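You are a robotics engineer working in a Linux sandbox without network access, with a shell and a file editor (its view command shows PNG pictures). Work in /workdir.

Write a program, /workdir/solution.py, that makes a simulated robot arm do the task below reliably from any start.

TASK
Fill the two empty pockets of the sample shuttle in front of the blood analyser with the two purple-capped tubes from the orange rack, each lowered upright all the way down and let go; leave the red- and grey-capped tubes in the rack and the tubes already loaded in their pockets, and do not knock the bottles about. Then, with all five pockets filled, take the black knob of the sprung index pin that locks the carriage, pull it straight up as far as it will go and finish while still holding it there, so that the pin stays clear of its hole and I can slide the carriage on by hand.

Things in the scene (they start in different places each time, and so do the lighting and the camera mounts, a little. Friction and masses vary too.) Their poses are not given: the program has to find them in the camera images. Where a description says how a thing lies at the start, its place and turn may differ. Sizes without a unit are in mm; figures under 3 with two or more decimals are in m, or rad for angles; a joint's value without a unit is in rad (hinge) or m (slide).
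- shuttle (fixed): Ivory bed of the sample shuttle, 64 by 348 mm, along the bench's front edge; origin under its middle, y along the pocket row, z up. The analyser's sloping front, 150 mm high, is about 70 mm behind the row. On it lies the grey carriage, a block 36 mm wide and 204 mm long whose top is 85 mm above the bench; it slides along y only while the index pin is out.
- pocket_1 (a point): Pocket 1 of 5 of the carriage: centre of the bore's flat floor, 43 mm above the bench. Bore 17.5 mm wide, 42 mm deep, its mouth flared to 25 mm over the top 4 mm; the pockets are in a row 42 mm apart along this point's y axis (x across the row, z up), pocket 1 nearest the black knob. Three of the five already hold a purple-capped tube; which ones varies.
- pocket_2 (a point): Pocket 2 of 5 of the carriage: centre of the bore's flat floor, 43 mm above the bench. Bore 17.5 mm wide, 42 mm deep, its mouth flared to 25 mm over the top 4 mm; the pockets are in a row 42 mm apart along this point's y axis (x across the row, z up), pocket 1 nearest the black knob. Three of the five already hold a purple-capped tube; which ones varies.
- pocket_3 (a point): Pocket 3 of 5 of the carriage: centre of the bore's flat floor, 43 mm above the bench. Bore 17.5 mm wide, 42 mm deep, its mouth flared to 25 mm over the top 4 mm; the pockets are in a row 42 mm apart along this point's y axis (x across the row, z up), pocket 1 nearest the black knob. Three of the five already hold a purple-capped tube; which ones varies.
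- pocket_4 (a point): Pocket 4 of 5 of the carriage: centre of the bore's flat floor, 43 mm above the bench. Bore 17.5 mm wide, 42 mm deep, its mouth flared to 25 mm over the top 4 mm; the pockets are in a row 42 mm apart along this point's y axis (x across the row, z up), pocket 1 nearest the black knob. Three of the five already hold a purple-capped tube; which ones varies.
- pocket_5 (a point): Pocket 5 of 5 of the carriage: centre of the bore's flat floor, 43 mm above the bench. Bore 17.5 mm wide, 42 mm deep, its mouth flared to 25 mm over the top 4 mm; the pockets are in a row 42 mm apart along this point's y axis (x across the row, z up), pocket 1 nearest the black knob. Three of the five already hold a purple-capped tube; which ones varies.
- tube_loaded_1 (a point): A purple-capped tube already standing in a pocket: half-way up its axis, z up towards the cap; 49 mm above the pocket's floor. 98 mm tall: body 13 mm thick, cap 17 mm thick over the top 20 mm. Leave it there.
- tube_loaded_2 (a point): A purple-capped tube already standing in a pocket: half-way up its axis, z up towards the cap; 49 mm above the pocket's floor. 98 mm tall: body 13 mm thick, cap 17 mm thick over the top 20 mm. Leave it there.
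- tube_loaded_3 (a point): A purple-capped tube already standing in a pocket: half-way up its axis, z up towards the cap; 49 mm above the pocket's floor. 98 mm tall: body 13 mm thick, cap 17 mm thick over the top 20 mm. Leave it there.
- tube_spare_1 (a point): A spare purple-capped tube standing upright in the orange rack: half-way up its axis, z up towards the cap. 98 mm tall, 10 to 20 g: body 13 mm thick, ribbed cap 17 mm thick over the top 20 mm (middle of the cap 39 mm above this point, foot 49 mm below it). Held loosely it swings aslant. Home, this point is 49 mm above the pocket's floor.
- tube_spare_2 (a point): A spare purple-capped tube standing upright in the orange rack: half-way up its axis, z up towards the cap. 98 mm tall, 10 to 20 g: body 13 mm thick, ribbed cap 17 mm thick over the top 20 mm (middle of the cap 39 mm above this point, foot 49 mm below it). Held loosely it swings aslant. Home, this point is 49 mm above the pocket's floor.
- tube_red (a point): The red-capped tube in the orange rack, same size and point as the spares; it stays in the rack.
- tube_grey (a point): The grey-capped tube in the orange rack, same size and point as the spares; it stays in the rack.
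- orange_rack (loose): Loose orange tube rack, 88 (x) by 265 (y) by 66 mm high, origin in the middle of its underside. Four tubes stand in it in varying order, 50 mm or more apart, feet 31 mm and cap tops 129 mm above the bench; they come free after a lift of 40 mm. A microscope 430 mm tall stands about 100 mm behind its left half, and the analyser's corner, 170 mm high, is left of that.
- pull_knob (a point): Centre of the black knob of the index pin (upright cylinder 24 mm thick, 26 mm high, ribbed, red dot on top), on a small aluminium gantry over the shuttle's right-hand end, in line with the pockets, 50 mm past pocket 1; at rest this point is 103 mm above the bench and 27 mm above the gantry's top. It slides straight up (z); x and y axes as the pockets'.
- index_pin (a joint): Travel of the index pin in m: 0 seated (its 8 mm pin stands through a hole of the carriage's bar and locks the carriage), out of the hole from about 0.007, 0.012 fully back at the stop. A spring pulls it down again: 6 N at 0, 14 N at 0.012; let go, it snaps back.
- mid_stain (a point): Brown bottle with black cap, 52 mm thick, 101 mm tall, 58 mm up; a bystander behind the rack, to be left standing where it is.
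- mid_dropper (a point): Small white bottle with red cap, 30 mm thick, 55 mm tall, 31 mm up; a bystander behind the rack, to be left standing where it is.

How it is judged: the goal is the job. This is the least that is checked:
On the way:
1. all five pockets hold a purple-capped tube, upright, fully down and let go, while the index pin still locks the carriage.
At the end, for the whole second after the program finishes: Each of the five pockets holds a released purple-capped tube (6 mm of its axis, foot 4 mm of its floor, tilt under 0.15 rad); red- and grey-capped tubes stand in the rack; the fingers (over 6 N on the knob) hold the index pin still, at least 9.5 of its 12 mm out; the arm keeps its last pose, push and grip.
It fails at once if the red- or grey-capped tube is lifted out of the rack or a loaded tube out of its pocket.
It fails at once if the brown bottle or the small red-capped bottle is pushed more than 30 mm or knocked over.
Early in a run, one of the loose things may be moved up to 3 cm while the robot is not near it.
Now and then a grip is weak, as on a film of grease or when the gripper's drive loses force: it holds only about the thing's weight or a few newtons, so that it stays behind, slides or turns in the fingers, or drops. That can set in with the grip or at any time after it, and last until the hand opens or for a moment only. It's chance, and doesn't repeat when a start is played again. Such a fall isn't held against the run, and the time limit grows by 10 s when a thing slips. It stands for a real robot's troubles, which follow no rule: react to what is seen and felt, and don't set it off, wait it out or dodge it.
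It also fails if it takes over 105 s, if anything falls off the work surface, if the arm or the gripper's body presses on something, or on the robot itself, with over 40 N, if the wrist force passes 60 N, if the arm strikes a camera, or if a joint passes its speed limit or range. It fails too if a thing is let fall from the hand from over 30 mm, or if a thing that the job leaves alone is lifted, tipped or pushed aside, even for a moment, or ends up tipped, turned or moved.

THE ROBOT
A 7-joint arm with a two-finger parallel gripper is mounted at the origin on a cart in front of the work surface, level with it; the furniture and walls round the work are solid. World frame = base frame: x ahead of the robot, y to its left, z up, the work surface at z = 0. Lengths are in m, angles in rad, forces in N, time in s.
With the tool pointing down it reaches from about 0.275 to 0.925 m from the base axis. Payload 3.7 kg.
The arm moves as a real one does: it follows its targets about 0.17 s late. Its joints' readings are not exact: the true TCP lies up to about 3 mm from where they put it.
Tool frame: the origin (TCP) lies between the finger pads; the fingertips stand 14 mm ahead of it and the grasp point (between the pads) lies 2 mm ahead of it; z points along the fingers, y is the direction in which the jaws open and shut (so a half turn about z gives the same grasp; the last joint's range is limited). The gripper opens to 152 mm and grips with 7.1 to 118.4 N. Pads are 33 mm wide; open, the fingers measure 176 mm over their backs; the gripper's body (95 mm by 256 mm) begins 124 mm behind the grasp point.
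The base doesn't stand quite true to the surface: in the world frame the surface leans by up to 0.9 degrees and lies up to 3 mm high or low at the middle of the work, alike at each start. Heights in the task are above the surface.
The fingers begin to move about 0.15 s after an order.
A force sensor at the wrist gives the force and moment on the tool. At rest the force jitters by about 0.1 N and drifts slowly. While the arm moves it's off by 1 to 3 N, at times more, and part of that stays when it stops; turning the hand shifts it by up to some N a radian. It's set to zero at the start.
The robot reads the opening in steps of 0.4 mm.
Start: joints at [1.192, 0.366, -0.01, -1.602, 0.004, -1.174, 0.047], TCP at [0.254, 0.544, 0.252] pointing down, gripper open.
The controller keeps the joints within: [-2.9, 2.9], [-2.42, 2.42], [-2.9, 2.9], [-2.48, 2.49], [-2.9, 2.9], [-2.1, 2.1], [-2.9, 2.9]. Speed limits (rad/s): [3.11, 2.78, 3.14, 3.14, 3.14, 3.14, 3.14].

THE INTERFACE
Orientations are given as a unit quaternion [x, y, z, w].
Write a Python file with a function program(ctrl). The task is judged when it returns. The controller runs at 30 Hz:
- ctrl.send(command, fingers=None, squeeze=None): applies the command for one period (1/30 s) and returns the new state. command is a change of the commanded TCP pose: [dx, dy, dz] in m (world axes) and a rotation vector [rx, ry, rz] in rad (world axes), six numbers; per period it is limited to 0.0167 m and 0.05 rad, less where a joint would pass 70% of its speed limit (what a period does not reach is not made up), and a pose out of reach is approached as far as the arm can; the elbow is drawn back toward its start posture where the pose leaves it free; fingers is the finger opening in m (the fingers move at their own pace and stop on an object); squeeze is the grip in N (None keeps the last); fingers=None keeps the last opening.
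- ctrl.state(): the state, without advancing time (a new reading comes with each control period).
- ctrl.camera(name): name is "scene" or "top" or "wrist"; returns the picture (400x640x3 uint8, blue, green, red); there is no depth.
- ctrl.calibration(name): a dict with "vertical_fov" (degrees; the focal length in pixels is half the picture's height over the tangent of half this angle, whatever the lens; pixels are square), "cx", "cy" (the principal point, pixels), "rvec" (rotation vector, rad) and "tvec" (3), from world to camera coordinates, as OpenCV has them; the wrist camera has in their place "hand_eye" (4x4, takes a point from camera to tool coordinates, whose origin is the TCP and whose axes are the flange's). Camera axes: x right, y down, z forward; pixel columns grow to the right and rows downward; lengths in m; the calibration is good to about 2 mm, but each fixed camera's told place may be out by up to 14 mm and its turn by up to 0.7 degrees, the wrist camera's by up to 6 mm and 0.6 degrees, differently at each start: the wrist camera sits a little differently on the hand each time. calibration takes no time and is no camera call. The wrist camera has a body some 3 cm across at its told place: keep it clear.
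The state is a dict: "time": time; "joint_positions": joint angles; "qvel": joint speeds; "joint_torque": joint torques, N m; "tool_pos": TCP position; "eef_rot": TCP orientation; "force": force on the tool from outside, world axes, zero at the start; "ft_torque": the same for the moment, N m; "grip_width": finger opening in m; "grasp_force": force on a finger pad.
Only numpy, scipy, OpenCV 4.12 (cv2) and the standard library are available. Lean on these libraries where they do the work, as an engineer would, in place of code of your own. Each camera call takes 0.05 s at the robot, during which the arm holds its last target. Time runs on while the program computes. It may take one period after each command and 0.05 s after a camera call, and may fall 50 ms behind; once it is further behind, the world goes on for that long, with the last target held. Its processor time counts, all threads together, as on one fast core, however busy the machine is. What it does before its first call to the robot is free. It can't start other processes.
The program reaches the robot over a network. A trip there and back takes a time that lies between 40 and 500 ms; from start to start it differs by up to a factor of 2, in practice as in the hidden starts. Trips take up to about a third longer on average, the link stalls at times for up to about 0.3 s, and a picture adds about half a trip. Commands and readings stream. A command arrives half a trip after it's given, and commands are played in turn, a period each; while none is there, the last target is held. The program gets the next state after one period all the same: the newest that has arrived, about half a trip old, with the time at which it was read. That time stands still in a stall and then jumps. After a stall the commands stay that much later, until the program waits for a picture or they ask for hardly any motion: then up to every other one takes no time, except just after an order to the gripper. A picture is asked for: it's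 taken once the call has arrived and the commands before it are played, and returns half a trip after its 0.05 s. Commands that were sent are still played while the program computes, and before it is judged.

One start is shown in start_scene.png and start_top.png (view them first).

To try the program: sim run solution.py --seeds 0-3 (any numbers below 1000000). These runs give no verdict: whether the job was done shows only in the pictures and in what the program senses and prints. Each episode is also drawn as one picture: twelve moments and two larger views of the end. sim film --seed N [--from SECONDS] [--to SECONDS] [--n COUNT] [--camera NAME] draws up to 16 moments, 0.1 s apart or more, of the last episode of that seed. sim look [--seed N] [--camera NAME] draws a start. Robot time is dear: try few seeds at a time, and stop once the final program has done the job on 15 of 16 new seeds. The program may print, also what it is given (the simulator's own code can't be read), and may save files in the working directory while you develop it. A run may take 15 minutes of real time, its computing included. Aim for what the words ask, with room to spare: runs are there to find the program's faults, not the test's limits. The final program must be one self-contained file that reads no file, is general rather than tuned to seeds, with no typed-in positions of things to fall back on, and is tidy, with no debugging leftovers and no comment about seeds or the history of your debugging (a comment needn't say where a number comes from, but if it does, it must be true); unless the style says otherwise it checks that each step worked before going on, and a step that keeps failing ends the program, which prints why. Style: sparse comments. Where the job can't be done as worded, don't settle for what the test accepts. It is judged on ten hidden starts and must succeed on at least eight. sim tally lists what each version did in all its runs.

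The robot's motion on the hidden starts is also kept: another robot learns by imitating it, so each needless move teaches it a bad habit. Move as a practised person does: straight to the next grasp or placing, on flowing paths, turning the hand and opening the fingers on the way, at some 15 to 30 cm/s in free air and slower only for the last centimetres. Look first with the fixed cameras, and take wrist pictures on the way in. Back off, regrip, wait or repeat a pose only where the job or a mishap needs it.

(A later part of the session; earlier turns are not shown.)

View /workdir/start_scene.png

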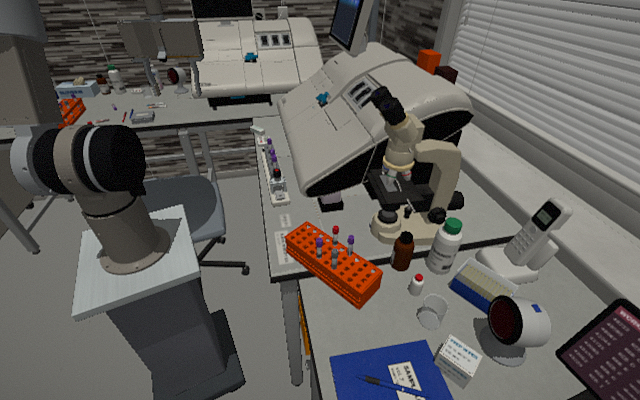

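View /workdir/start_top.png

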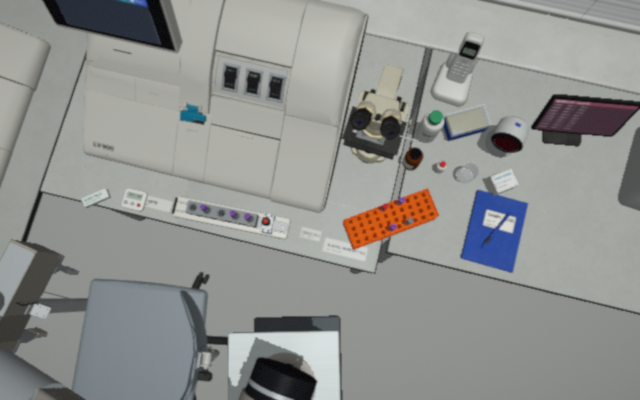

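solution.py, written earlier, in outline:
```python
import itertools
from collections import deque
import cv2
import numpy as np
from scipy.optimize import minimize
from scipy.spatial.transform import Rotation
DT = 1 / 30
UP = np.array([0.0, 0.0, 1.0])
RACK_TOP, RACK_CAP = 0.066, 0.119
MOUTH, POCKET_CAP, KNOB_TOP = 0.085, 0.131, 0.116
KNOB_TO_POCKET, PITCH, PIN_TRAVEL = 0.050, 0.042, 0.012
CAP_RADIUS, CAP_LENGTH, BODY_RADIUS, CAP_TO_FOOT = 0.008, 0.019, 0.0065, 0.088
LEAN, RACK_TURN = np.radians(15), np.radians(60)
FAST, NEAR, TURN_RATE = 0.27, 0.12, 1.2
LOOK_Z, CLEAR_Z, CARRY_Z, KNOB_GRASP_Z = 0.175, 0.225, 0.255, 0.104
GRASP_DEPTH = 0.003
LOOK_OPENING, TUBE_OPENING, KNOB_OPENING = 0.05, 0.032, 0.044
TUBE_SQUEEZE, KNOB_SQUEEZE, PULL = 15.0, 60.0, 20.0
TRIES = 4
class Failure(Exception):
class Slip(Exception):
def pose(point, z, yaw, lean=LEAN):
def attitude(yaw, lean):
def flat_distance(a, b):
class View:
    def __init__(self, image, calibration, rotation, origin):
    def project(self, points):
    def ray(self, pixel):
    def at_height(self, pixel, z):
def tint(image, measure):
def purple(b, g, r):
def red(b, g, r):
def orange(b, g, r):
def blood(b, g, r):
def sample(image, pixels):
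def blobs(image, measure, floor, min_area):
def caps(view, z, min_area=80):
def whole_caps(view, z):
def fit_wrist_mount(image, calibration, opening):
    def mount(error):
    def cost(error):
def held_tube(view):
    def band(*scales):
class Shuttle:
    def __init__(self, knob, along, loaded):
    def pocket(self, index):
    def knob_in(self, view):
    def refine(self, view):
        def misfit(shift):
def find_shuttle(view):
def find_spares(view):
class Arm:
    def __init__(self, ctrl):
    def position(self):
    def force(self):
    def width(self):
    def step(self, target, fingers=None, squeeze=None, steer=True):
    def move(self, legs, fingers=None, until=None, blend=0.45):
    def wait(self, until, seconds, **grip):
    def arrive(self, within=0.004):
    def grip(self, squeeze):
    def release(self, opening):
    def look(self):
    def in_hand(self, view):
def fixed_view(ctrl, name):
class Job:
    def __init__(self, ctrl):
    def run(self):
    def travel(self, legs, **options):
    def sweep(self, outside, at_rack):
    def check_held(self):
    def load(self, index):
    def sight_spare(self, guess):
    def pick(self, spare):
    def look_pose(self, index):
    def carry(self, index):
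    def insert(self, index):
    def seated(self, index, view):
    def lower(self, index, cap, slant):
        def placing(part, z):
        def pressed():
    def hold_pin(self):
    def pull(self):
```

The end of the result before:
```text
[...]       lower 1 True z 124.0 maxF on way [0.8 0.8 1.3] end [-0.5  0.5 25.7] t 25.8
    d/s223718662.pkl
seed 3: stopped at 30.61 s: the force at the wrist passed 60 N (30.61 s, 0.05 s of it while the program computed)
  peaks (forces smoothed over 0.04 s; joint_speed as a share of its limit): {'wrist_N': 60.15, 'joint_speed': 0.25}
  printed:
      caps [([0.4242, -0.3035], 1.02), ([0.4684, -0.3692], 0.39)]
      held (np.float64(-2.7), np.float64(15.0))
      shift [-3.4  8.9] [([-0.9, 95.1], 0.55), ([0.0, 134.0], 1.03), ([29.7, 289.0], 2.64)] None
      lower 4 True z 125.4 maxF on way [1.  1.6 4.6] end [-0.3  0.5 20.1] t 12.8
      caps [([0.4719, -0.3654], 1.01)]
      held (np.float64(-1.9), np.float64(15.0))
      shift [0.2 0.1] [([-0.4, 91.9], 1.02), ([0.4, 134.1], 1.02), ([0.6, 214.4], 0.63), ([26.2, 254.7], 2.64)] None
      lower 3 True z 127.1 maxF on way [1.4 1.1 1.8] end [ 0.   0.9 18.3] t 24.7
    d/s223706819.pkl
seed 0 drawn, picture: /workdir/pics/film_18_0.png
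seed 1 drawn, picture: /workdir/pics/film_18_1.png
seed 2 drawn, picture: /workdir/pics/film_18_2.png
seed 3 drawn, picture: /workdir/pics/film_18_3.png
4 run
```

```bash
cd /workdir; cat > lg.py <<'E'
import pickle,glob,numpy as np,sys
from solution import *
np.set_printoptions(precision=1,suppress=True,linewidth=200)
log,pics=pickle.load(open(sys.argv[1],'rb'));t0,t1,n=map(float,sys.argv[2:5])
for i,(tag,q,tr,s) in enumerate(log):
    if t0<s['time']<t1 and i%n==0: print(tag,round(s['time'],2),q[:3]*1e3,round(s['tool_pos'][2]*1e3,1),(s['tool_pos']-q[:3])*1e3,tr[:2]*1e3,(Rotation.from_quat(s['eef_rot'])*attitude(*q[3:]).inv()).as_rotvec()*1e3,s['force'],round(s['grip_width']*1e3,1),round(s['grasp_force'],1))
E
python3 lg.py d/s223705888.pkl 22 30 2;echo; python3 lg.py d/s223727347.pkl 17 21.5 2
```

```text
lower 22.05 [476.1  70.7 182.4] 209.5 [ 1.6  0.3 27.1] [-0.1 -0. ] [-2.3 -7.7  0.8] [-1.8  1.9  0.4] 16.0 15.0
lower 22.12 [476.1  70.7 179.4] 201.1 [ 1.1  0.3 21.7] [-0.2 -0.1] [-1.9 -4.7  0.4] [-1.9  2.8 -0.9] 16.0 15.0
lower 22.18 [476.1  70.7 176.4] 193.8 [ 0.6  0.3 17.4] [-0.3 -0.1] [-1.6 -1.6  0.2] [-2.2  2.8 -0.7] 16.0 15.0
lower 22.25 [476.1  70.7 173.4] 188.1 [ 0.2  0.3 14.7] [-0.4 -0.1] [-1.4  0.3  0. ] [-1.5  2.4 -0.3] 16.0 15.0
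lower 22.32 [476.1  70.7 170.4] 183.9 [ 0.1  0.3 13.5] [-0.4 -0.2] [-1.3  0.9 -0.1] [-1.9  1.9 -0.2] 16.0 15.0
lower 22.38 [476.1  70.7 167.2] 180.6 [ 0.1  0.2 13.4] [-0.4 -0.2] [-1.3  0.6 -0.1] [-2.2  2.1  0.2] 16.0 15.0
lower 22.45 [476.1  70.7 163.7] 177.6 [ 0.1  0.2 13.8] [-0.4 -0.2] [-1.4  0.2 -0.1] [-2.1  2.2  0.1] 16.0 15.0
lower 22.52 [476.1  70.7 160. ] 174.6 [ 0.1  0.2 14.6] [-0.4 -0.2] [-1.4 -0.1 -0.1] [-2.4  2.   0.5] 16.0 15.0
lower 22.58 [476.1  70.7 156. ] 171.5 [ 0.1  0.2 15.5] [-0.4 -0.2] [-1.4 -0.3 -0.1] [-1.8  2.8  0.7] 16.0 15.0
lower 22.64 [476.1  70.7 152. ] 168.7 [ 0.1  0.2 16.6] [-0.5 -0.3] [-1.4 -0.3 -0. ] [-2.6  1.9  0.8] 16.0 15.0
lower 22.71 [476.1  70.7 148. ] 165.1 [ 0.1  0.2 17.1] [-0.5 -0.3] [-1.3 -0.2 -0. ] [-2.2  2.1  0.1] 16.0 15.0
lower 22.78 [476.1  70.7 144. ] 160.9 [ 0.   0.2 16.9] [-0.5 -0.3] [-1.3 -0.  -0. ] [-2.1  2.4  0.7] 16.0 15.0
lower 22.84 [476.1  70.7 140.1] 157.5 [-0.   0.2 17.4] [-0.5 -0.3] [-1.3  0.1 -0. ] [-2.1  2.7  0.5] 16.0 15.0
lower 22.91 [476.1  70.7 136.4] 153.4 [-0.1  0.1 17. ] [-0.5 -0.3] [-1.3  0.3 -0. ] [-1.9  2.6  0.2] 16.0 15.0
lower 22.98 [476.1  70.7 133.6] 148.9 [-0.2  0.1 15.4] [-0.5 -0.3] [-1.3  0.5 -0. ] [-2.   2.2  0.7] 16.0 15.0
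lower 23.05 [476.1  70.7 131.6] 144.9 [-0.2  0.1 13.3] [-0.4 -0.4] [-1.3  0.6 -0. ] [-2.3  2.8 -0.4] 16.0 15.0
lower 23.12 [476.1  70.7 130.4] 141.2 [-0.3  0.1 10.8] [-0.4 -0.4] [-1.3  0.8 -0. ] [-2.4  2.3 -0.5] 16.0 15.0
lower 23.18 [476.1  70.7 129.4] 137.8 [-0.3  0.1  8.4] [-0.4 -0.4] [-1.3  1.  -0.1] [-1.9  2.5 -0.1] 16.0 15.0
lower 23.25 [476.1  70.7 128.4] 135.0 [-0.3  0.1  6.7] [-0.4 -0.4] [-1.3  1.2 -0.1] [-2.2  2.1 -0.1] 16.0 15.0
lower 23.32 [476.1  70.7 127.4] 133.0 [-0.3  0.   5.6] [-0.3 -0.4] [-1.3  1.2 -0.1] [-2.4  2.2  0. ] 16.0 15.0
lower 23.38 [476.1  70.7 126.4] 131.7 [-0.3  0.   5.3] [-0.3 -0.4] [-1.3  1.  -0.1] [-2.4  2.   0.2] 16.0 15.0
lower 23.45 [476.1  70.7 125.4] 130.4 [-0.1  0.   5. ] [-0.3 -0.4] [-1.3  0.6 -0.1] [-2.2  2.7  0.2] 16.0 15.0
lower 23.52 [476.1  70.7 124.4] 129.5 [-0.  -0.   5.1] [-0.3 -0.4] [-1.4  0.3 -0.1] [-1.9  2.4  0. ] 16.0 15.0
lower 23.58 [476.1  70.7 123.4] 128.5 [ 0.1 -0.   5.1] [-0.3 -0.4] [-1.4  0.1 -0. ] [-2.6  2.7  0.2] 16.0 15.0
lower 23.65 [476.1  70.7 122.4] 127.7 [0.3 0.1 5.3] [-0.3 -0.4] [-1.1 -0.2 -0.2] [-2.7  2.2 17.2] 16.0 14.9
insert 23.72 [476.1  70.7 126.7] 127.2 [0.8 0.4 0.6] [-0.3 -0.4] [-0.4 -1.4 -0.8] [-4.3  2.5 29.3] 16.4 14.9
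insert 23.78 [476.1  70.7 126.7] 126.8 [1.3 0.4 0.1] [-0.4 -0.4] [-0.4 -2.5 -0.8] [-3.4  2.3 26.6] 16.4 14.9
insert 23.84 [476.1  70.7 126.7] 126.2 [ 1.4  0.4 -0.4] [-0.6 -0.5] [-0.4 -2.6 -0.9] [-3.5  2.3 26.3] 16.4 14.9
insert 23.92 [476.1  70.7 126.7] 126.2 [ 1.3  0.2 -0.5] [-0.7 -0.5] [-0.9 -2.6 -1.2] [-2.4  2.3 27. ] 16.4 14.8
insert 23.98 [476.1  70.7 126.7] 125.9 [ 0.7 -0.1 -0.8] [-0.8 -0.5] [-1.6 -1.7 -1.5] [-4.7  2.5 -2.8] 18.8 0.0
insert 24.05 [476.1  70.7 126.7] 126.0 [ 0.7 -0.4 -0.7] [-0.9 -0.5] [-2.1 -2.  -1.9] [-3.3  2.5 -0.5] 28.0 0.0
hold_pin 24.35 [476.1  70.7 126.8] 126.1 [-1.5 -0.4 -0.8] [-0.8 -0.5] [-1.9  1.7 -0.8] [-2.4  2.1  0.6] 32.0 0.0
hold_pin 24.42 [476.1  70.7 128. ] 126.1 [-1.8 -0.3 -1.9] [-0.6 -0.4] [-1.7  2.3 -0.6] [-2.3  2.6  0.2] 32.0 0.0
hold_pin 24.48 [476.1  70.7 131.1] 126.1 [-2.  -0.2 -5. ] [-0.4 -0.4] [-1.6  2.8 -0.4] [-2.1  2.6  0.1] 32.0 0.0
hold_pin 24.54 [476.1  70.7 137.1] 126.1 [ -2.3  -0.1 -11. ] [-0.2 -0.4] [-1.5  3.3 -0.3] [-1.9  2.3 -0. ] 32.0 0.0
hold_pin 24.62 [476.1  70.7 145.9] 126.1 [ -3.1  -0.  -19.8] [-0.  -0.4] [-1.2  5.1  0.1] [-1.9  2.4 -0.1] 40.0 0.0
hold_pin 24.68 [475.9  70.1 156.2] 126.4 [ -4.2   0.9 -29.7] [ 0.2 -0.4] [1.3 8.2 1.1] [-2.6  2.5 -0.1] 42.8 0.0
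hold_pin 24.75 [475.3  67.8 165.7] 128.9 [ -3.5   3.9 -36.9] [ 0.3 -0.5] [ 9.7  9.3 -0.2] [-1.7  2.7 -2.5] 43.6 0.0
hold_pin 24.81 [473.9  62.8 172.8] 134.0 [ -1.3   9.9 -38.8] [ 0.2 -0.4] [26.5  5.6 -3.4] [-1.4  3.4 -1.5] 44.0 0.0
hold_pin 24.88 [471.6  54.6 176.7] 144.0 [  2.3  17.7 -32.7] [ 0.2 -0.4] [48.4 -3.2 -3.3] [-1.9  2.5 -0.7] 44.0 0.0
hold_pin 24.95 [468.6  43.8 178. ] 154.2 [  6.3  27.  -23.8] [ 0.2 -0.3] [ 75.2 -14.3  -2.8] [-1.6  3.1 -0.1] 44.0 0.0
hold_pin 25.01 [465.2  31.5 177.8] 162.4 [  9.7  36.9 -15.4] [ 0.2 -0.3] [103.3 -24.5  -2.7] [-1.1  2.6  0.8] 44.0 0.0
hold_pin 25.08 [461.6  18.8 177.1] 170.5 [12.1 43.7 -6.6] [ 0.2 -0.3] [122.6 -32.   -2.1] [-1.2  3.5  1.9] 44.0 0.0
hold_pin 25.15 [458.2   6.7 176.4] 174.8 [13.4 48.1 -1.6] [ 0.1 -0.3] [134.8 -36.3  -2. ] [-1.4  3.3  1.5] 44.0 0.0
hold_pin 25.22 [455.3  -3.6 175.8] 176.8 [13.4 48.8  1. ] [ 0.1 -0.2] [136.7 -36.8  -1.9] [-1.8  3.1  1.1] 44.0 0.0
hold_pin 25.28 [453.2 -11.1 175.4] 177.2 [12.2 45.6  1.9] [ 0.1 -0.2] [127.6 -33.6  -2.1] [-1.7  2.7  0.9] 44.0 0.0
hold_pin 25.35 [452.  -15.6 175.1] 177.3 [10.3 38.6  2.2] [ 0.1 -0.2] [107.7 -28.2  -2. ] [-2.4  2.6 -0.1] 44.0 0.0
hold_pin 25.42 [451.5 -17.4 175. ] 177.8 [ 8.5 29.5  2.8] [ 0.1 -0.2] [ 81.5 -23.   -1.9] [-2.7  2.7  0.7] 44.0 0.0
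hold_pin 25.48 [451.4 -17.9 175. ] 178.6 [ 7.  20.3  3.6] [ 0.1 -0.2] [ 55.3 -18.6  -1.7] [-2.3  1.7 -0.2] 44.0 0.0
hold_pin 25.55 [451.4 -17.9 175. ] 179.4 [ 5.9 12.9  4.4] [ 0.1 -0.1] [ 34.2 -15.6  -1.5] [-1.9  1.5 -0.8] 44.0 0.0
hold_pin 25.62 [451.4 -17.9 175. ] 180.1 [5.3 7.7 5.1] [ 0.1 -0.1] [ 19.5 -13.9  -1.3] [-2.1  2.3 -0.1] 44.0 0.0
hold_pin 25.68 [451.4 -17.9 175. ] 180.6 [5.1 4.5 5.6] [ 0.1 -0.1] [ 10.3 -13.2  -0.9] [-1.7  2.4 -0.1] 44.0 0.0
hold_pin 25.75 [451.4 -17.9 175. ] 180.6 [4.9 2.7 5.6] [ 0.1 -0.1] [  5.3 -12.5  -0.6] [-1.9  2.6  0. ] 44.0 0.0
hold_pin 25.82 [451.4 -17.9 175. ] 180.0 [4.6 1.7 5. ] [ 0.1 -0.1] [  2.6 -10.7  -0.5] [-2.4  2.9  0.1] 44.0 0.0
hold_pin 25.88 [451.4 -17.9 175. ] 179.2 [4.3 1.2 4.2] [-0.1 -0.2] [ 1.1 -8.7 -0.4] [-2.1  2.9 -0.2] 44.0 0.0
hold_pin 25.95 [451.4 -17.9 175. ] 178.1 [3.2 0.8 3.1] [-0.3 -0.3] [ 0.2 -5.9 -0.4] [-1.4  3.   0.5] 44.0 0.0
hold_pin 26.24 [451.4 -17.9 174.9] 176.0 [0.4 0.1 1. ] [-0.4 -0.3] [-1.2 -0.2 -1.2] [-1.9  2.7 -0.3] 44.0 0.0
hold_pin 26.31 [451.3 -17.9 174. ] 175.9 [0.3 0.  1.9] [-0.4 -0.3] [-1.3  0.1 -1.3] [-2.   2.6 -0.2] 44.0 0.0
hold_pin 26.37 [451.1 -17.8 170.7] 175.9 [ 0.4 -0.   5.2] [-0.5 -0.3] [-1.4  0.2 -1.3] [-2.   2.8 -0.1] 44.0 0.0
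hold_pin 26.44 [450.8 -17.8 164.8] 175.8 [ 0.6 -0.1 11. ] [-0.5 -0.3] [-1.4  0.4 -1.3] [-1.9  2.6 -0. ] 44.0 0.0
hold_pin 26.51 [450.4 -17.7 157.5] 175.4 [ 0.4 -0.2 17.9] [-0.6 -0.3] [-1.6  1.5 -1.3] [-1.9  2.9  0.1] 44.0 0.0
hold_pin 26.57 [450.3 -17.7 150.3] 173.9 [-1.  -0.4 23.6] [-0.6 -0.3] [-2.   5.  -1.4] [-2.9  2.7  0.7] 44.0 0.0
hold_pin 26.64 [450.2 -17.6 143.5] 170.5 [-1.4 -0.6 26.9] [-0.5 -0.2] [-2.6  5.1 -0.3] [-2.2  2.7  1.4] 44.0 0.0
hold_pin 26.71 [450.2 -17.6 136.9] 165.1 [-0.9 -0.9 28.2] [-0.4 -0.2] [-3.5  3.3  0.8] [-2.7  2.6  0.9] 44.0 0.0
hold_pin 26.77 [450.2 -17.6 130.2] 158.7 [-1.  -1.2 28.5] [-0.3 -0.1] [-4.5  3.1  2. ] [-2.3  2.6  0.8] 44.0 0.0
hold_pin 26.84 [450.2 -17.6 123.5] 152.0 [-0.9 -1.6 28.5] [-0.2  0.1] [-5.6  3.2  3.3] [-2.9  2.5  0.2] 44.0 0.0
hold_pin 26.9 [450.2 -17.6 116.9] 146.1 [-0.8 -1.5 29.2] [-0.1  0.2] [-5.6  2.9  3.4] [-2.7  3.   1.1] 44.0 0.0
hold_pin 26.98 [450.2 -17.6 110.8] 138.5 [-0.6 -0.9 27.7] [-0.   0.4] [-4.2  2.6  2.4] [-2.6  3.   0.5] 44.0 0.0
hold_pin 27.04 [450.2 -17.6 106.5] 131.9 [-0.4 -0.5 25.3] [0.  0.4] [-3.4  2.2  1.8] [-2.2  3.   1. ] 44.0 0.0
hold_pin 27.11 [450.2 -17.6 104.5] 125.2 [-0.2 -0.1 20.8] [0.1 0.5] [-2.8  1.8  1.3] [-2.4  2.   0.2] 44.0 0.0
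hold_pin 27.18 [450.2 -17.6 104. ] 118.8 [-0.1  0.2 14.8] [0.1 0.5] [-2.4  1.7  1. ] [-2.   3.  -0.2] 44.0 0.0
hold_pin 27.24 [450.2 -17.6 104. ] 113.1 [-0.1  0.4  9.1] [0.1 0.5] [-2.2  2.   0.7] [-2.2  3.3 -0.2] 44.0 0.0
hold_pin 27.31 [450.2 -17.6 104. ] 108.7 [-0.3  0.6  4.7] [0.1 0.4] [-2.   2.6  0.5] [-2.2  2.5 -0.7] 44.0 0.0
hold_pin 27.38 [450.2 -17.6 104. ] 106.2 [-0.3  0.7  2.2] [0.1 0.4] [-1.9  2.7  0.3] [-2.4  2.9 -0.6] 44.0 0.0
pull 27.44 [450.2 -17.6 104. ] 105.2 [-0.1  0.7  1.2] [0.2 0.3] [-1.7  2.1  0.2] [-2.3  3.1 -0.3] 44.0 0.0
pull 27.5 [450.2 -17.6 104. ] 105.0 [0.2 0.7 1. ] [0.2 0.2] [-1.6  1.1  0.2] [-2.4  2.6 -0.1] 44.0 0.0
pull 27.57 [450.2 -17.6 104. ] 105.0 [0.5 0.7 1. ] [0.1 0.1] [-1.5  0.2  0.1] [-2.1  2.8  0.1] 44.0 0.0
pull 27.64 [450.2 -17.6 104. ] 105.1 [0.5 0.7 1.1] [0.1 0.1] [-1.4 -0.1  0.1] [-2.1  2.8 -0.1] 44.0 0.0
pull 27.71 [450.2 -17.6 104. ] 105.1 [0.4 0.7 1.1] [0. 0.] [-1.4 -0.2  0. ] [-2.1  2.7 -0.1] 41.6 0.0
pull 27.77 [450.2 -17.6 104. ] 105.1 [0.4 0.6 1.1] [-0.  -0.1] [-1.3 -0.2  0. ] [-2.3  2.7  0.1] 30.0 0.0
pull 27.84 [450.2 -17.7 104.7] 105.1 [0.5 0.5 0.4] [-0.  -0.1] [-1.4 -0.9  0.2] [-1.8  3.2 -1.7] 23.2 60.1
pull 27.91 [450.3 -17.6 106.2] 105.1 [ 0.5  0.5 -1.1] [-0.  -0.1] [-1.6 -0.9  0.7] [-0.7  3.5  1.1] 23.2 60.0
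pull 27.97 [450.3 -17.6 107.7] 104.9 [ 0.4  0.4 -2.8] [-0.  -0.1] [-1.7 -0.5  0.7] [0.4 3.4 9.4] 23.2 60.0
pull 28.04 [450.4 -17.6 109.1] 104.8 [ 0.3  0.3 -4.3] [-0.  -0.1] [-1.4 -0.6  0.1] [ 2.   4.1 11. ] 23.2 60.0
pull 28.1 [450.5 -17.6 110.6] 104.9 [ 0.2  0.3 -5.7] [-0.  -0.1] [-1.4 -0.6  0. ] [2.9 4.1 9.9] 23.2 60.0
pull 28.17 [450.6 -17.6 112.1] 104.9 [ 0.   0.3 -7.2] [-0.  -0.1] [-1.6 -0.7  0. ] [3.7 4.4 8.4] 23.2 60.0
pull 28.23 [450.7 -17.6 113.5] 104.9 [-0.1  0.3 -8.6] [-0.  -0.1] [-1.7 -0.8  0.1] [4.7 4.5 6.6] 23.2 60.0
pull 28.31 [450.8 -17.5 115. ] 105.0 [ -0.3   0.3 -10. ] [-0.  -0.1] [-2.  -0.8  0.3] [6.5 4.9 4.4] 23.2 60.0
pull 28.35 [451.  -17.5 116.5] 105.1 [ -0.5   0.3 -11.4] [-0.  -0.1] [-2.  -0.5  0.4] [ 8.3  5.1 -1.1] 23.2 60.0
pull 28.44 [451.2 -17.5 117.9] 105.6 [ -0.8   0.4 -12.3] [-0.  -0.1] [-2.2  1.   0.7] [ 9.6  3.4 -6.8] 23.2 60.0
pull 28.5 [451.5 -17.5 119.4] 106.4 [ -1.    0.4 -13. ] [-0.  -0.1] [-2.2  1.8  0.7] [ 9.6  3.7 -7. ] 23.2 60.0
pull 28.57 [451.7 -17.5 120.9] 107.6 [ -1.2   0.4 -13.3] [-0.  -0.1] [-2.2  2.1  0.7] [ 9.2  3.2 -7.9] 23.2 60.0
pull 28.63 [451.9 -17.5 122.3] 108.7 [ -1.4   0.4 -13.6] [-0.  -0.1] [-2.1  2.3  0.7] [ 8.9  2.9 -8.9] 23.2 60.0
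pull 28.71 [452.2 -17.5 123.6] 110.1 [ -1.6   0.5 -13.5] [-0.  -0.1] [-2.   2.7  0.6] [  8.6   2.8 -10. ] 23.2 60.0
pull 28.77 [452.4 -17.5 124.8] 111.4 [ -1.8   0.5 -13.4] [-0.  -0.1] [-1.9  3.   0.6] [  8.7   2.3 -10.4] 23.2 60.0
pull 28.84 [452.6 -17.5 126. ] 112.8 [ -2.    0.5 -13.3] [-0.  -0.1] [-1.8  3.4  0.6] [  8.3   2.3 -11.3] 23.2 60.0
pull 28.91 [452.8 -17.5 127.1] 114.1 [ -2.1   0.5 -13. ] [-0.  -0.1] [-1.7  3.8  0.5] [  8.1   2.  -12.3] 23.2 60.0
pull 28.98 [453.  -17.5 128.1] 115.3 [ -2.3   0.6 -12.8] [-0.  -0.1] [-1.6  4.2  0.5] [  8.    2.1 -12.9] 23.2 60.0
pull 29.04 [453.2 -17.5 129. ] 116.5 [ -2.5   0.6 -12.5] [-0.  -0.1] [-1.5  4.6  0.4] [  7.9   2.  -13.8] 23.2 60.0
pull 29.11 [453.4 -17.6 129.9] 117.6 [ -2.7   0.7 -12.3] [-0.  -0.1] [-1.3  4.9  0.4] [  8.9   4.5 -26.2] 23.2 60.0
pull 29.18 [453.4 -17.6 129.8] 117.9 [ -2.7   1.  -11.8] [-0.  -0.1] [-1.2  4.9  0.8] [ 11.5   3.2 -42.1] 23.2 60.0
pull 29.24 [453.4 -17.6 129.5] 118.2 [ -2.7   1.1 -11.3] [-0.  -0.1] [-1.1  5.2  1.1] [ 13.4   2.5 -52.6] 23.2 60.0

pick 17.07 [ 481.  -299.4  139.2] 166.6 [ 3.9 -3.  27.5] [-0.1 -0.1] [-6.3 -3.1  1.6] [-2.5 -4.3 -0. ] 32.0 0.0
pick 17.13 [ 481.  -299.4  133.8] 159.7 [ 1.5 -2.6 25.9] [-0.1 -0.1] [-6.2  0.8  3.4] [-3.  -3.3  0.2] 32.0 0.0
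pick 17.2 [ 481.  -299.4  128.5] 153.1 [ 0.4 -1.9 24.6] [-0.1 -0.1] [-4.8  2.4  3. ] [-2.6 -4.  -1. ] 32.0 0.0
pick 17.27 [ 481.  -299.4  123.4] 147.0 [ 0.1 -1.2 23.6] [-0.1  0.1] [-3.1  2.6  2.1] [-2.6 -3.9 -0.6] 32.0 0.0
pick 17.33 [ 481.  -299.4  119.2] 141.2 [ 0.1 -0.8 22. ] [-0.1  0.2] [-2.1  2.6  1.5] [-2.6 -3.7 -1. ] 32.0 0.0
pick 17.4 [ 481.  -299.4  116.8] 135.7 [ 0.1 -0.5 18.8] [-0.1  0.2] [-1.5  2.4  1.1] [-3.1 -3.8 -0.8] 32.0 0.0
pick 17.47 [ 481.  -299.4  116.1] 130.3 [ 0.1 -0.2 14.2] [-0.1  0.3] [-1.1  2.2  0.8] [-2.5 -4.1 -1.1] 32.0 0.0
pick 17.53 [ 481.  -299.4  116. ] 125.3 [0.  0.1 9.3] [-0.1  0.3] [-0.6  2.3  0.5] [-2.5 -3.3 -2.2] 32.0 0.0
pick 17.6 [ 481.  -299.4  116. ] 121.2 [-0.1  0.4  5.2] [-0.1  0.3] [-0.1  2.6  0.3] [-2.8 -3.4 -2.1] 32.0 0.0
pick 17.67 [ 481.  -299.4  116. ] 118.5 [-0.2  0.7  2.5] [-0.1  0.2] [0.3 2.8 0.2] [-3.2 -3.7 -1.4] 32.0 0.0
pick 17.73 [ 481.  -299.4  116. ] 117.3 [-0.   0.8  1.3] [-0.1  0.1] [ 0.6  2.2 -0.1] [-3.  -3.3 -1.2] 32.0 0.0
pick 17.8 [ 481.  -299.4  116. ] 116.8 [0.4 1.  0.8] [-0.1  0.1] [ 0.9  1.2 -0.1] [-2.8 -3.2 -0.4] 32.0 0.0
pick 17.87 [ 481.  -299.4  116. ] 116.3 [0.7 1.3 0.3] [-0.2 -0.1] [1.7 0.4 0.1] [-2.7 -3.4 -0.6] 32.0 0.0
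pick 17.93 [ 481.  -299.4  116. ] 115.9 [ 1.   1.7 -0.1] [-0.3 -0.2] [ 3.2 -0.  -1.7] [-2.6 -3.3 -0.4] 32.0 0.0
pick 18.0 [ 481.  -299.4  116. ] 115.5 [ 1.1  1.9 -0.5] [-0.4 -0.4] [ 4.   0.4 -2.5] [-2.5 -3.1 -0.6] 24.4 0.0
pick 18.07 [ 481.  -299.4  116. ] 115.1 [ 0.7  1.5 -0.9] [-0.5 -0.6] [ 3.4  1.7 -1.7] [-2.6 -3.   4.7] 16.0 15.0
carry 18.13 [ 481.  -299.4  116.1] 115.0 [ 0.8  1.1 -1.1] [-0.5 -0.7] [ 3.   1.9 -1.6] [-2.7 -2.6 12. ] 16.0 15.0
carry 18.2 [ 481.  -299.4  116.6] 114.9 [ 1.   0.8 -1.7] [-0.6 -0.8] [ 3.1  1.8 -1.6] [-2.5 -2.1 15.6] 16.0 15.0
carry 18.27 [ 481.  -299.4  118. ] 114.4 [ 0.7  0.5 -3.6] [-0.7 -0.9] [ 2.9  2.7 -1.2] [-2.2 -4.1 -0.3] 16.4 4.5
carry 18.33 [ 481.  -299.4  120.6] 113.6 [-0.3  0.9 -7. ] [-0.8 -0.9] [ 4.   4.6 -1. ] [-2.4 -4.1 -0.3] 16.8 1.0
carry 18.4 [ 481.  -299.4  124.6] 113.3 [ -0.9   0.9 -11.3] [-0.7 -1. ] [ 4.3  6.  -0.8] [-2.6 -3.7 -1.4] 16.8 0.9
carry 18.47 [ 481.  -299.4  129.4] 114.2 [ -0.9   0.4 -15.2] [-0.6 -1.1] [ 3.2  5.4 -0.9] [-2.3 -3.8 -1.3] 16.8 0.9
carry 18.52 [ 481.  -299.4  135. ] 115.9 [ -0.7  -0.4 -19. ] [-0.5 -1.1] [ 1.   3.9 -1.4] [-2.5 -3.8 -0.7] 16.8 0.9
carry 18.6 [ 481.  -299.4  141.5] 119.0 [ -0.8  -1.1 -22.4] [-0.5 -1. ] [-1.6  2.2 -2.3] [-2.6 -4.  -1. ] 16.8 0.9
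carry 18.67 [ 481.  -299.4  149.6] 122.3 [ -2.6   0.3 -27.3] [-0.3 -1. ] [ 0.6  4.4 -1.9] [-2.7 -3.9 -1.6] 16.8 0.9
carry 18.73 [ 481.  -299.4  159.7] 126.4 [ -4.1   1.8 -33.3] [-0.1 -1. ] [ 3.   6.6 -1.5] [-3.4 -2.8 -1.6] 16.8 0.8
carry 18.8 [ 481.  -299.4  171.5] 132.5 [ -3.7   1.4 -39. ] [ 0.1 -1.2] [ 2.8  5.9 -1.6] [-2.9 -2.9 -1.2] 16.8 0.9
carry 18.87 [ 481.  -299.4  184.4] 139.9 [ -2.7   0.4 -44.5] [ 0.3 -1.3] [ 2.   4.4 -1.9] [-2.6 -3.1 -1.6] 16.8 0.8
carry 18.93 [ 480.9 -299.4  197.6] 148.6 [ -1.9  -0.4 -49. ] [ 0.5 -1.3] [ 1.6  3.4 -2.4] [-2.3 -3.1 -2. ] 12.0 0.0
load 18.99 [ 480.6 -299.2  204. ] 157.4 [ -1.   -1.2 -46.6] [ 0.6 -1.3] [ 1.5  2.7 -2.9] [-2.5 -4.2 -1.7] 3.6 0.0
load 19.07 [ 480.6 -299.2  203.6] 170.1 [ -0.6  -1.8 -33.6] [ 0.7 -1.1] [ 1.5  2.  -3.5] [-3.6 -4.  -1.4] 0.8 0.0
load 19.13 [ 480.6 -299.2  202.3] 182.4 [ -0.5  -2.3 -19.9] [ 0.7 -0.9] [ 1.4  1.4 -4.1] [-3.1 -4.3 -0.7] 0.4 0.0
load 19.2 [ 480.7 -299.3  199.3] 193.9 [-0.1 -3.1 -5.3] [ 0.8 -0.7] [-0.2 -0.7 -4.4] [-3.  -3.8  2.1] 0.4 0.0
load 19.27 [ 480.7 -299.3  194.4] 201.1 [ 0.1 -3.7  6.7] [ 0.8 -0.5] [-2.2 -2.8 -5. ] [-3.1 -3.8  1.3] 3.2 0.0
load 19.33 [ 480.8 -299.3  188.4] 203.5 [-0.5 -3.8 15.1] [ 0.8 -0.3] [-2.6 -2.3 -5.7] [-3.2 -3.8  0.4] 14.4 0.0
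load 19.4 [ 480.9 -299.4  182.6] 203.4 [-0.8 -3.9 20.8] [ 0.9 -0.1] [-2.7 -1.6 -6. ] [-3.5 -4.9 -0.3] 28.8 0.0
load 19.47 [ 481.  -299.4  178.4] 203.4 [-0.1 -3.  25. ] [0.9 0.1] [-2.3 -2.  -4.1] [-4.  -3.2 -0.6] 42.8 0.0
load 19.53 [ 481.  -299.4  176.1] 202.2 [ 2.5 -3.5 26.2] [0.9 0.3] [-6.2 -5.8 -2.6] [-2.  -4.2  1.2] 48.4 0.0
load 19.6 [ 481.  -299.4  175.2] 197.0 [ 3.4 -2.9 21.9] [0.7 0.5] [-9.1 -5.6  2. ] [-1.9 -3.6 -0.1] 49.6 0.0
load 19.67 [ 481.  -299.4  175. ] 189.9 [ 2.8 -1.2 14.9] [0.5 0.7] [-8.5 -1.3  6.4] [-3.4 -3.9 -1.5] 50.0 0.0
sight_spare 19.73 [ 481.  -299.4  175. ] 183.6 [2.8 1.3 8.6] [0.3 0.7] [-5.1  1.3  8. ] [-2.9 -3.3 -1.2] 50.0 0.0
sight_spare 19.79 [ 481.  -299.4  175. ] 179.8 [2.7 2.7 4.8] [0.1 0.5] [-2.7  2.7  8.3] [-2.8 -3.1 -1.7] 50.0 0.0
sight_spare 19.87 [ 481.  -299.4  175. ] 177.2 [2.4 3.1 2.2] [-0.1  0.3] [-1.4  3.2  7.2] [-2.8 -3.9 -1.5] 50.0 0.0
sight_spare 19.93 [ 481.  -299.4  175. ] 176.4 [1.9 2.7 1.4] [-0.3  0.1] [-1.2  2.8  5.7] [-2.7 -3.4 -0.6] 50.0 0.0
pick 20.22 [ 481.  -299.4  174.7] 175.1 [0.1 0.9 0.4] [-0.4  0. ] [0.4 2.5 0.4] [-2.8 -3.6 -0.5] 50.0 0.0
pick 20.27 [ 481.  -299.4  172.7] 175.0 [-0.   0.6  2.3] [-0.4 -0. ] [ 0.5  2.5 -0. ] [-2.6 -3.8 -0.8] 50.0 0.0
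pick 20.35 [ 481.  -299.3  168.1] 175.0 [-0.2  0.4  6.9] [-0.4 -0.1] [ 0.6  2.5 -0.3] [-2.6 -3.6 -0.6] 50.0 0.0
pick 20.42 [ 481.1 -299.2  161.7] 174.8 [-0.2  0.3 13.1] [-0.3 -0.1] [ 0.5  2.3 -0.5] [-2.5 -3.6 -0.5] 49.6 0.0
pick 20.48 [ 481.1 -299.1  155.3] 174.4 [-0.1 -0.  19.1] [-0.3 -0.1] [-0.4  1.4 -0.2] [-2.4 -3.6 -0.5] 40.8 0.0
pick 20.55 [ 481.1 -299.1  149.7] 173.2 [ 0.1 -0.5 23.5] [-0.3 -0.1] [-2.7 -0.2  0.7] [-2.7 -4.   0.5] 34.0 0.0
pick 20.62 [ 481.1 -299.1  144.3] 169.8 [ 0.5 -0.6 25.5] [-0.3 -0.1] [-3.3 -2.   0.3] [-2.1 -3.6  0.1] 32.4 0.0
pick 20.68 [ 481.1 -299.1  139. ] 164.1 [ 0.5 -0.3 25.1] [-0.4 -0. ] [-2.8 -1.6  0.2] [-2.1 -3.9 -0.8] 32.0 0.0
pick 20.75 [ 481.1 -299.1  133.7] 157.6 [ 0.2  0.  23.9] [-0.4  0. ] [-1.6 -0.2  0.2] [-3.3 -3.7 -0.9] 32.0 0.0
pick 20.82 [ 481.1 -299.1  128.3] 151.3 [-0.1  0.3 22.9] [-0.4 -0. ] [-0.5  1.2  0.1] [-3.  -3.8 -1. ] 32.0 0.0
pick 20.88 [ 481.1 -299.1  123.2] 145.6 [-0.2  0.4 22.4] [-0.4 -0. ] [-0.   1.8  0.1] [-2.7 -3.7 -0.9] 32.0 0.0
pick 20.95 [ 481.1 -299.1  119.1] 140.3 [-0.2  0.4 21.2] [-0.4 -0.1] [-0.   1.8  0. ] [-2.9 -3.7 -0.5] 32.0 0.0
pick 21.02 [ 481.1 -299.1  116.8] 135.2 [-0.2  0.3 18.4] [-0.4 -0.1] [-0.2  1.6 -0. ] [-2.8 -3.4 -0.4] 32.0 0.0
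pick 21.08 [ 481.1 -299.1  116.1] 130.0 [-0.2  0.3 13.9] [-0.4 -0.1] [-0.2  1.5 -0. ] [-2.3 -4.1 -0.6] 32.0 0.0
pick 21.15 [ 481.1 -299.1  116. ] 125.1 [-0.2  0.4  9.1] [-0.3 -0.2] [-0.   1.8 -0.1] [-2.2 -3.4 -0.8] 32.0 0.0
pick 21.22 [ 481.1 -299.1  116. ] 121.1 [-0.3  0.5  5.1] [-0.3 -0.2] [ 0.4  2.2 -0.1] [-1.9 -3.9 -0.7] 32.0 0.0
pick 21.28 [ 481.1 -299.1  116. ] 118.4 [-0.4  0.5  2.4] [-0.3 -0.3] [ 0.6  2.5 -0.1] [-2.7 -2.8 -1.1] 32.0 0.0
pick 21.35 [ 481.1 -299.1  116. ] 117.2 [-0.4  0.4  1.2] [-0.2 -0.3] [ 0.5  2.4 -0.1] [-2.8 -3.5 -0.9] 32.0 0.0
pick 21.42 [ 481.1 -299.1  116. ] 116.9 [-0.1  0.3  0.9] [-0.2 -0.4] [ 0.1  1.8 -0.2] [-2.7 -3.2 -0.3] 32.0 0.0
pick 21.48 [ 481.1 -299.1  116. ] 116.8 [0.1 0.2 0.8] [-0.2 -0.4] [ 0.   1.3 -0.3] [-2.7 -3.3 -0.5] 32.0 0.0
```

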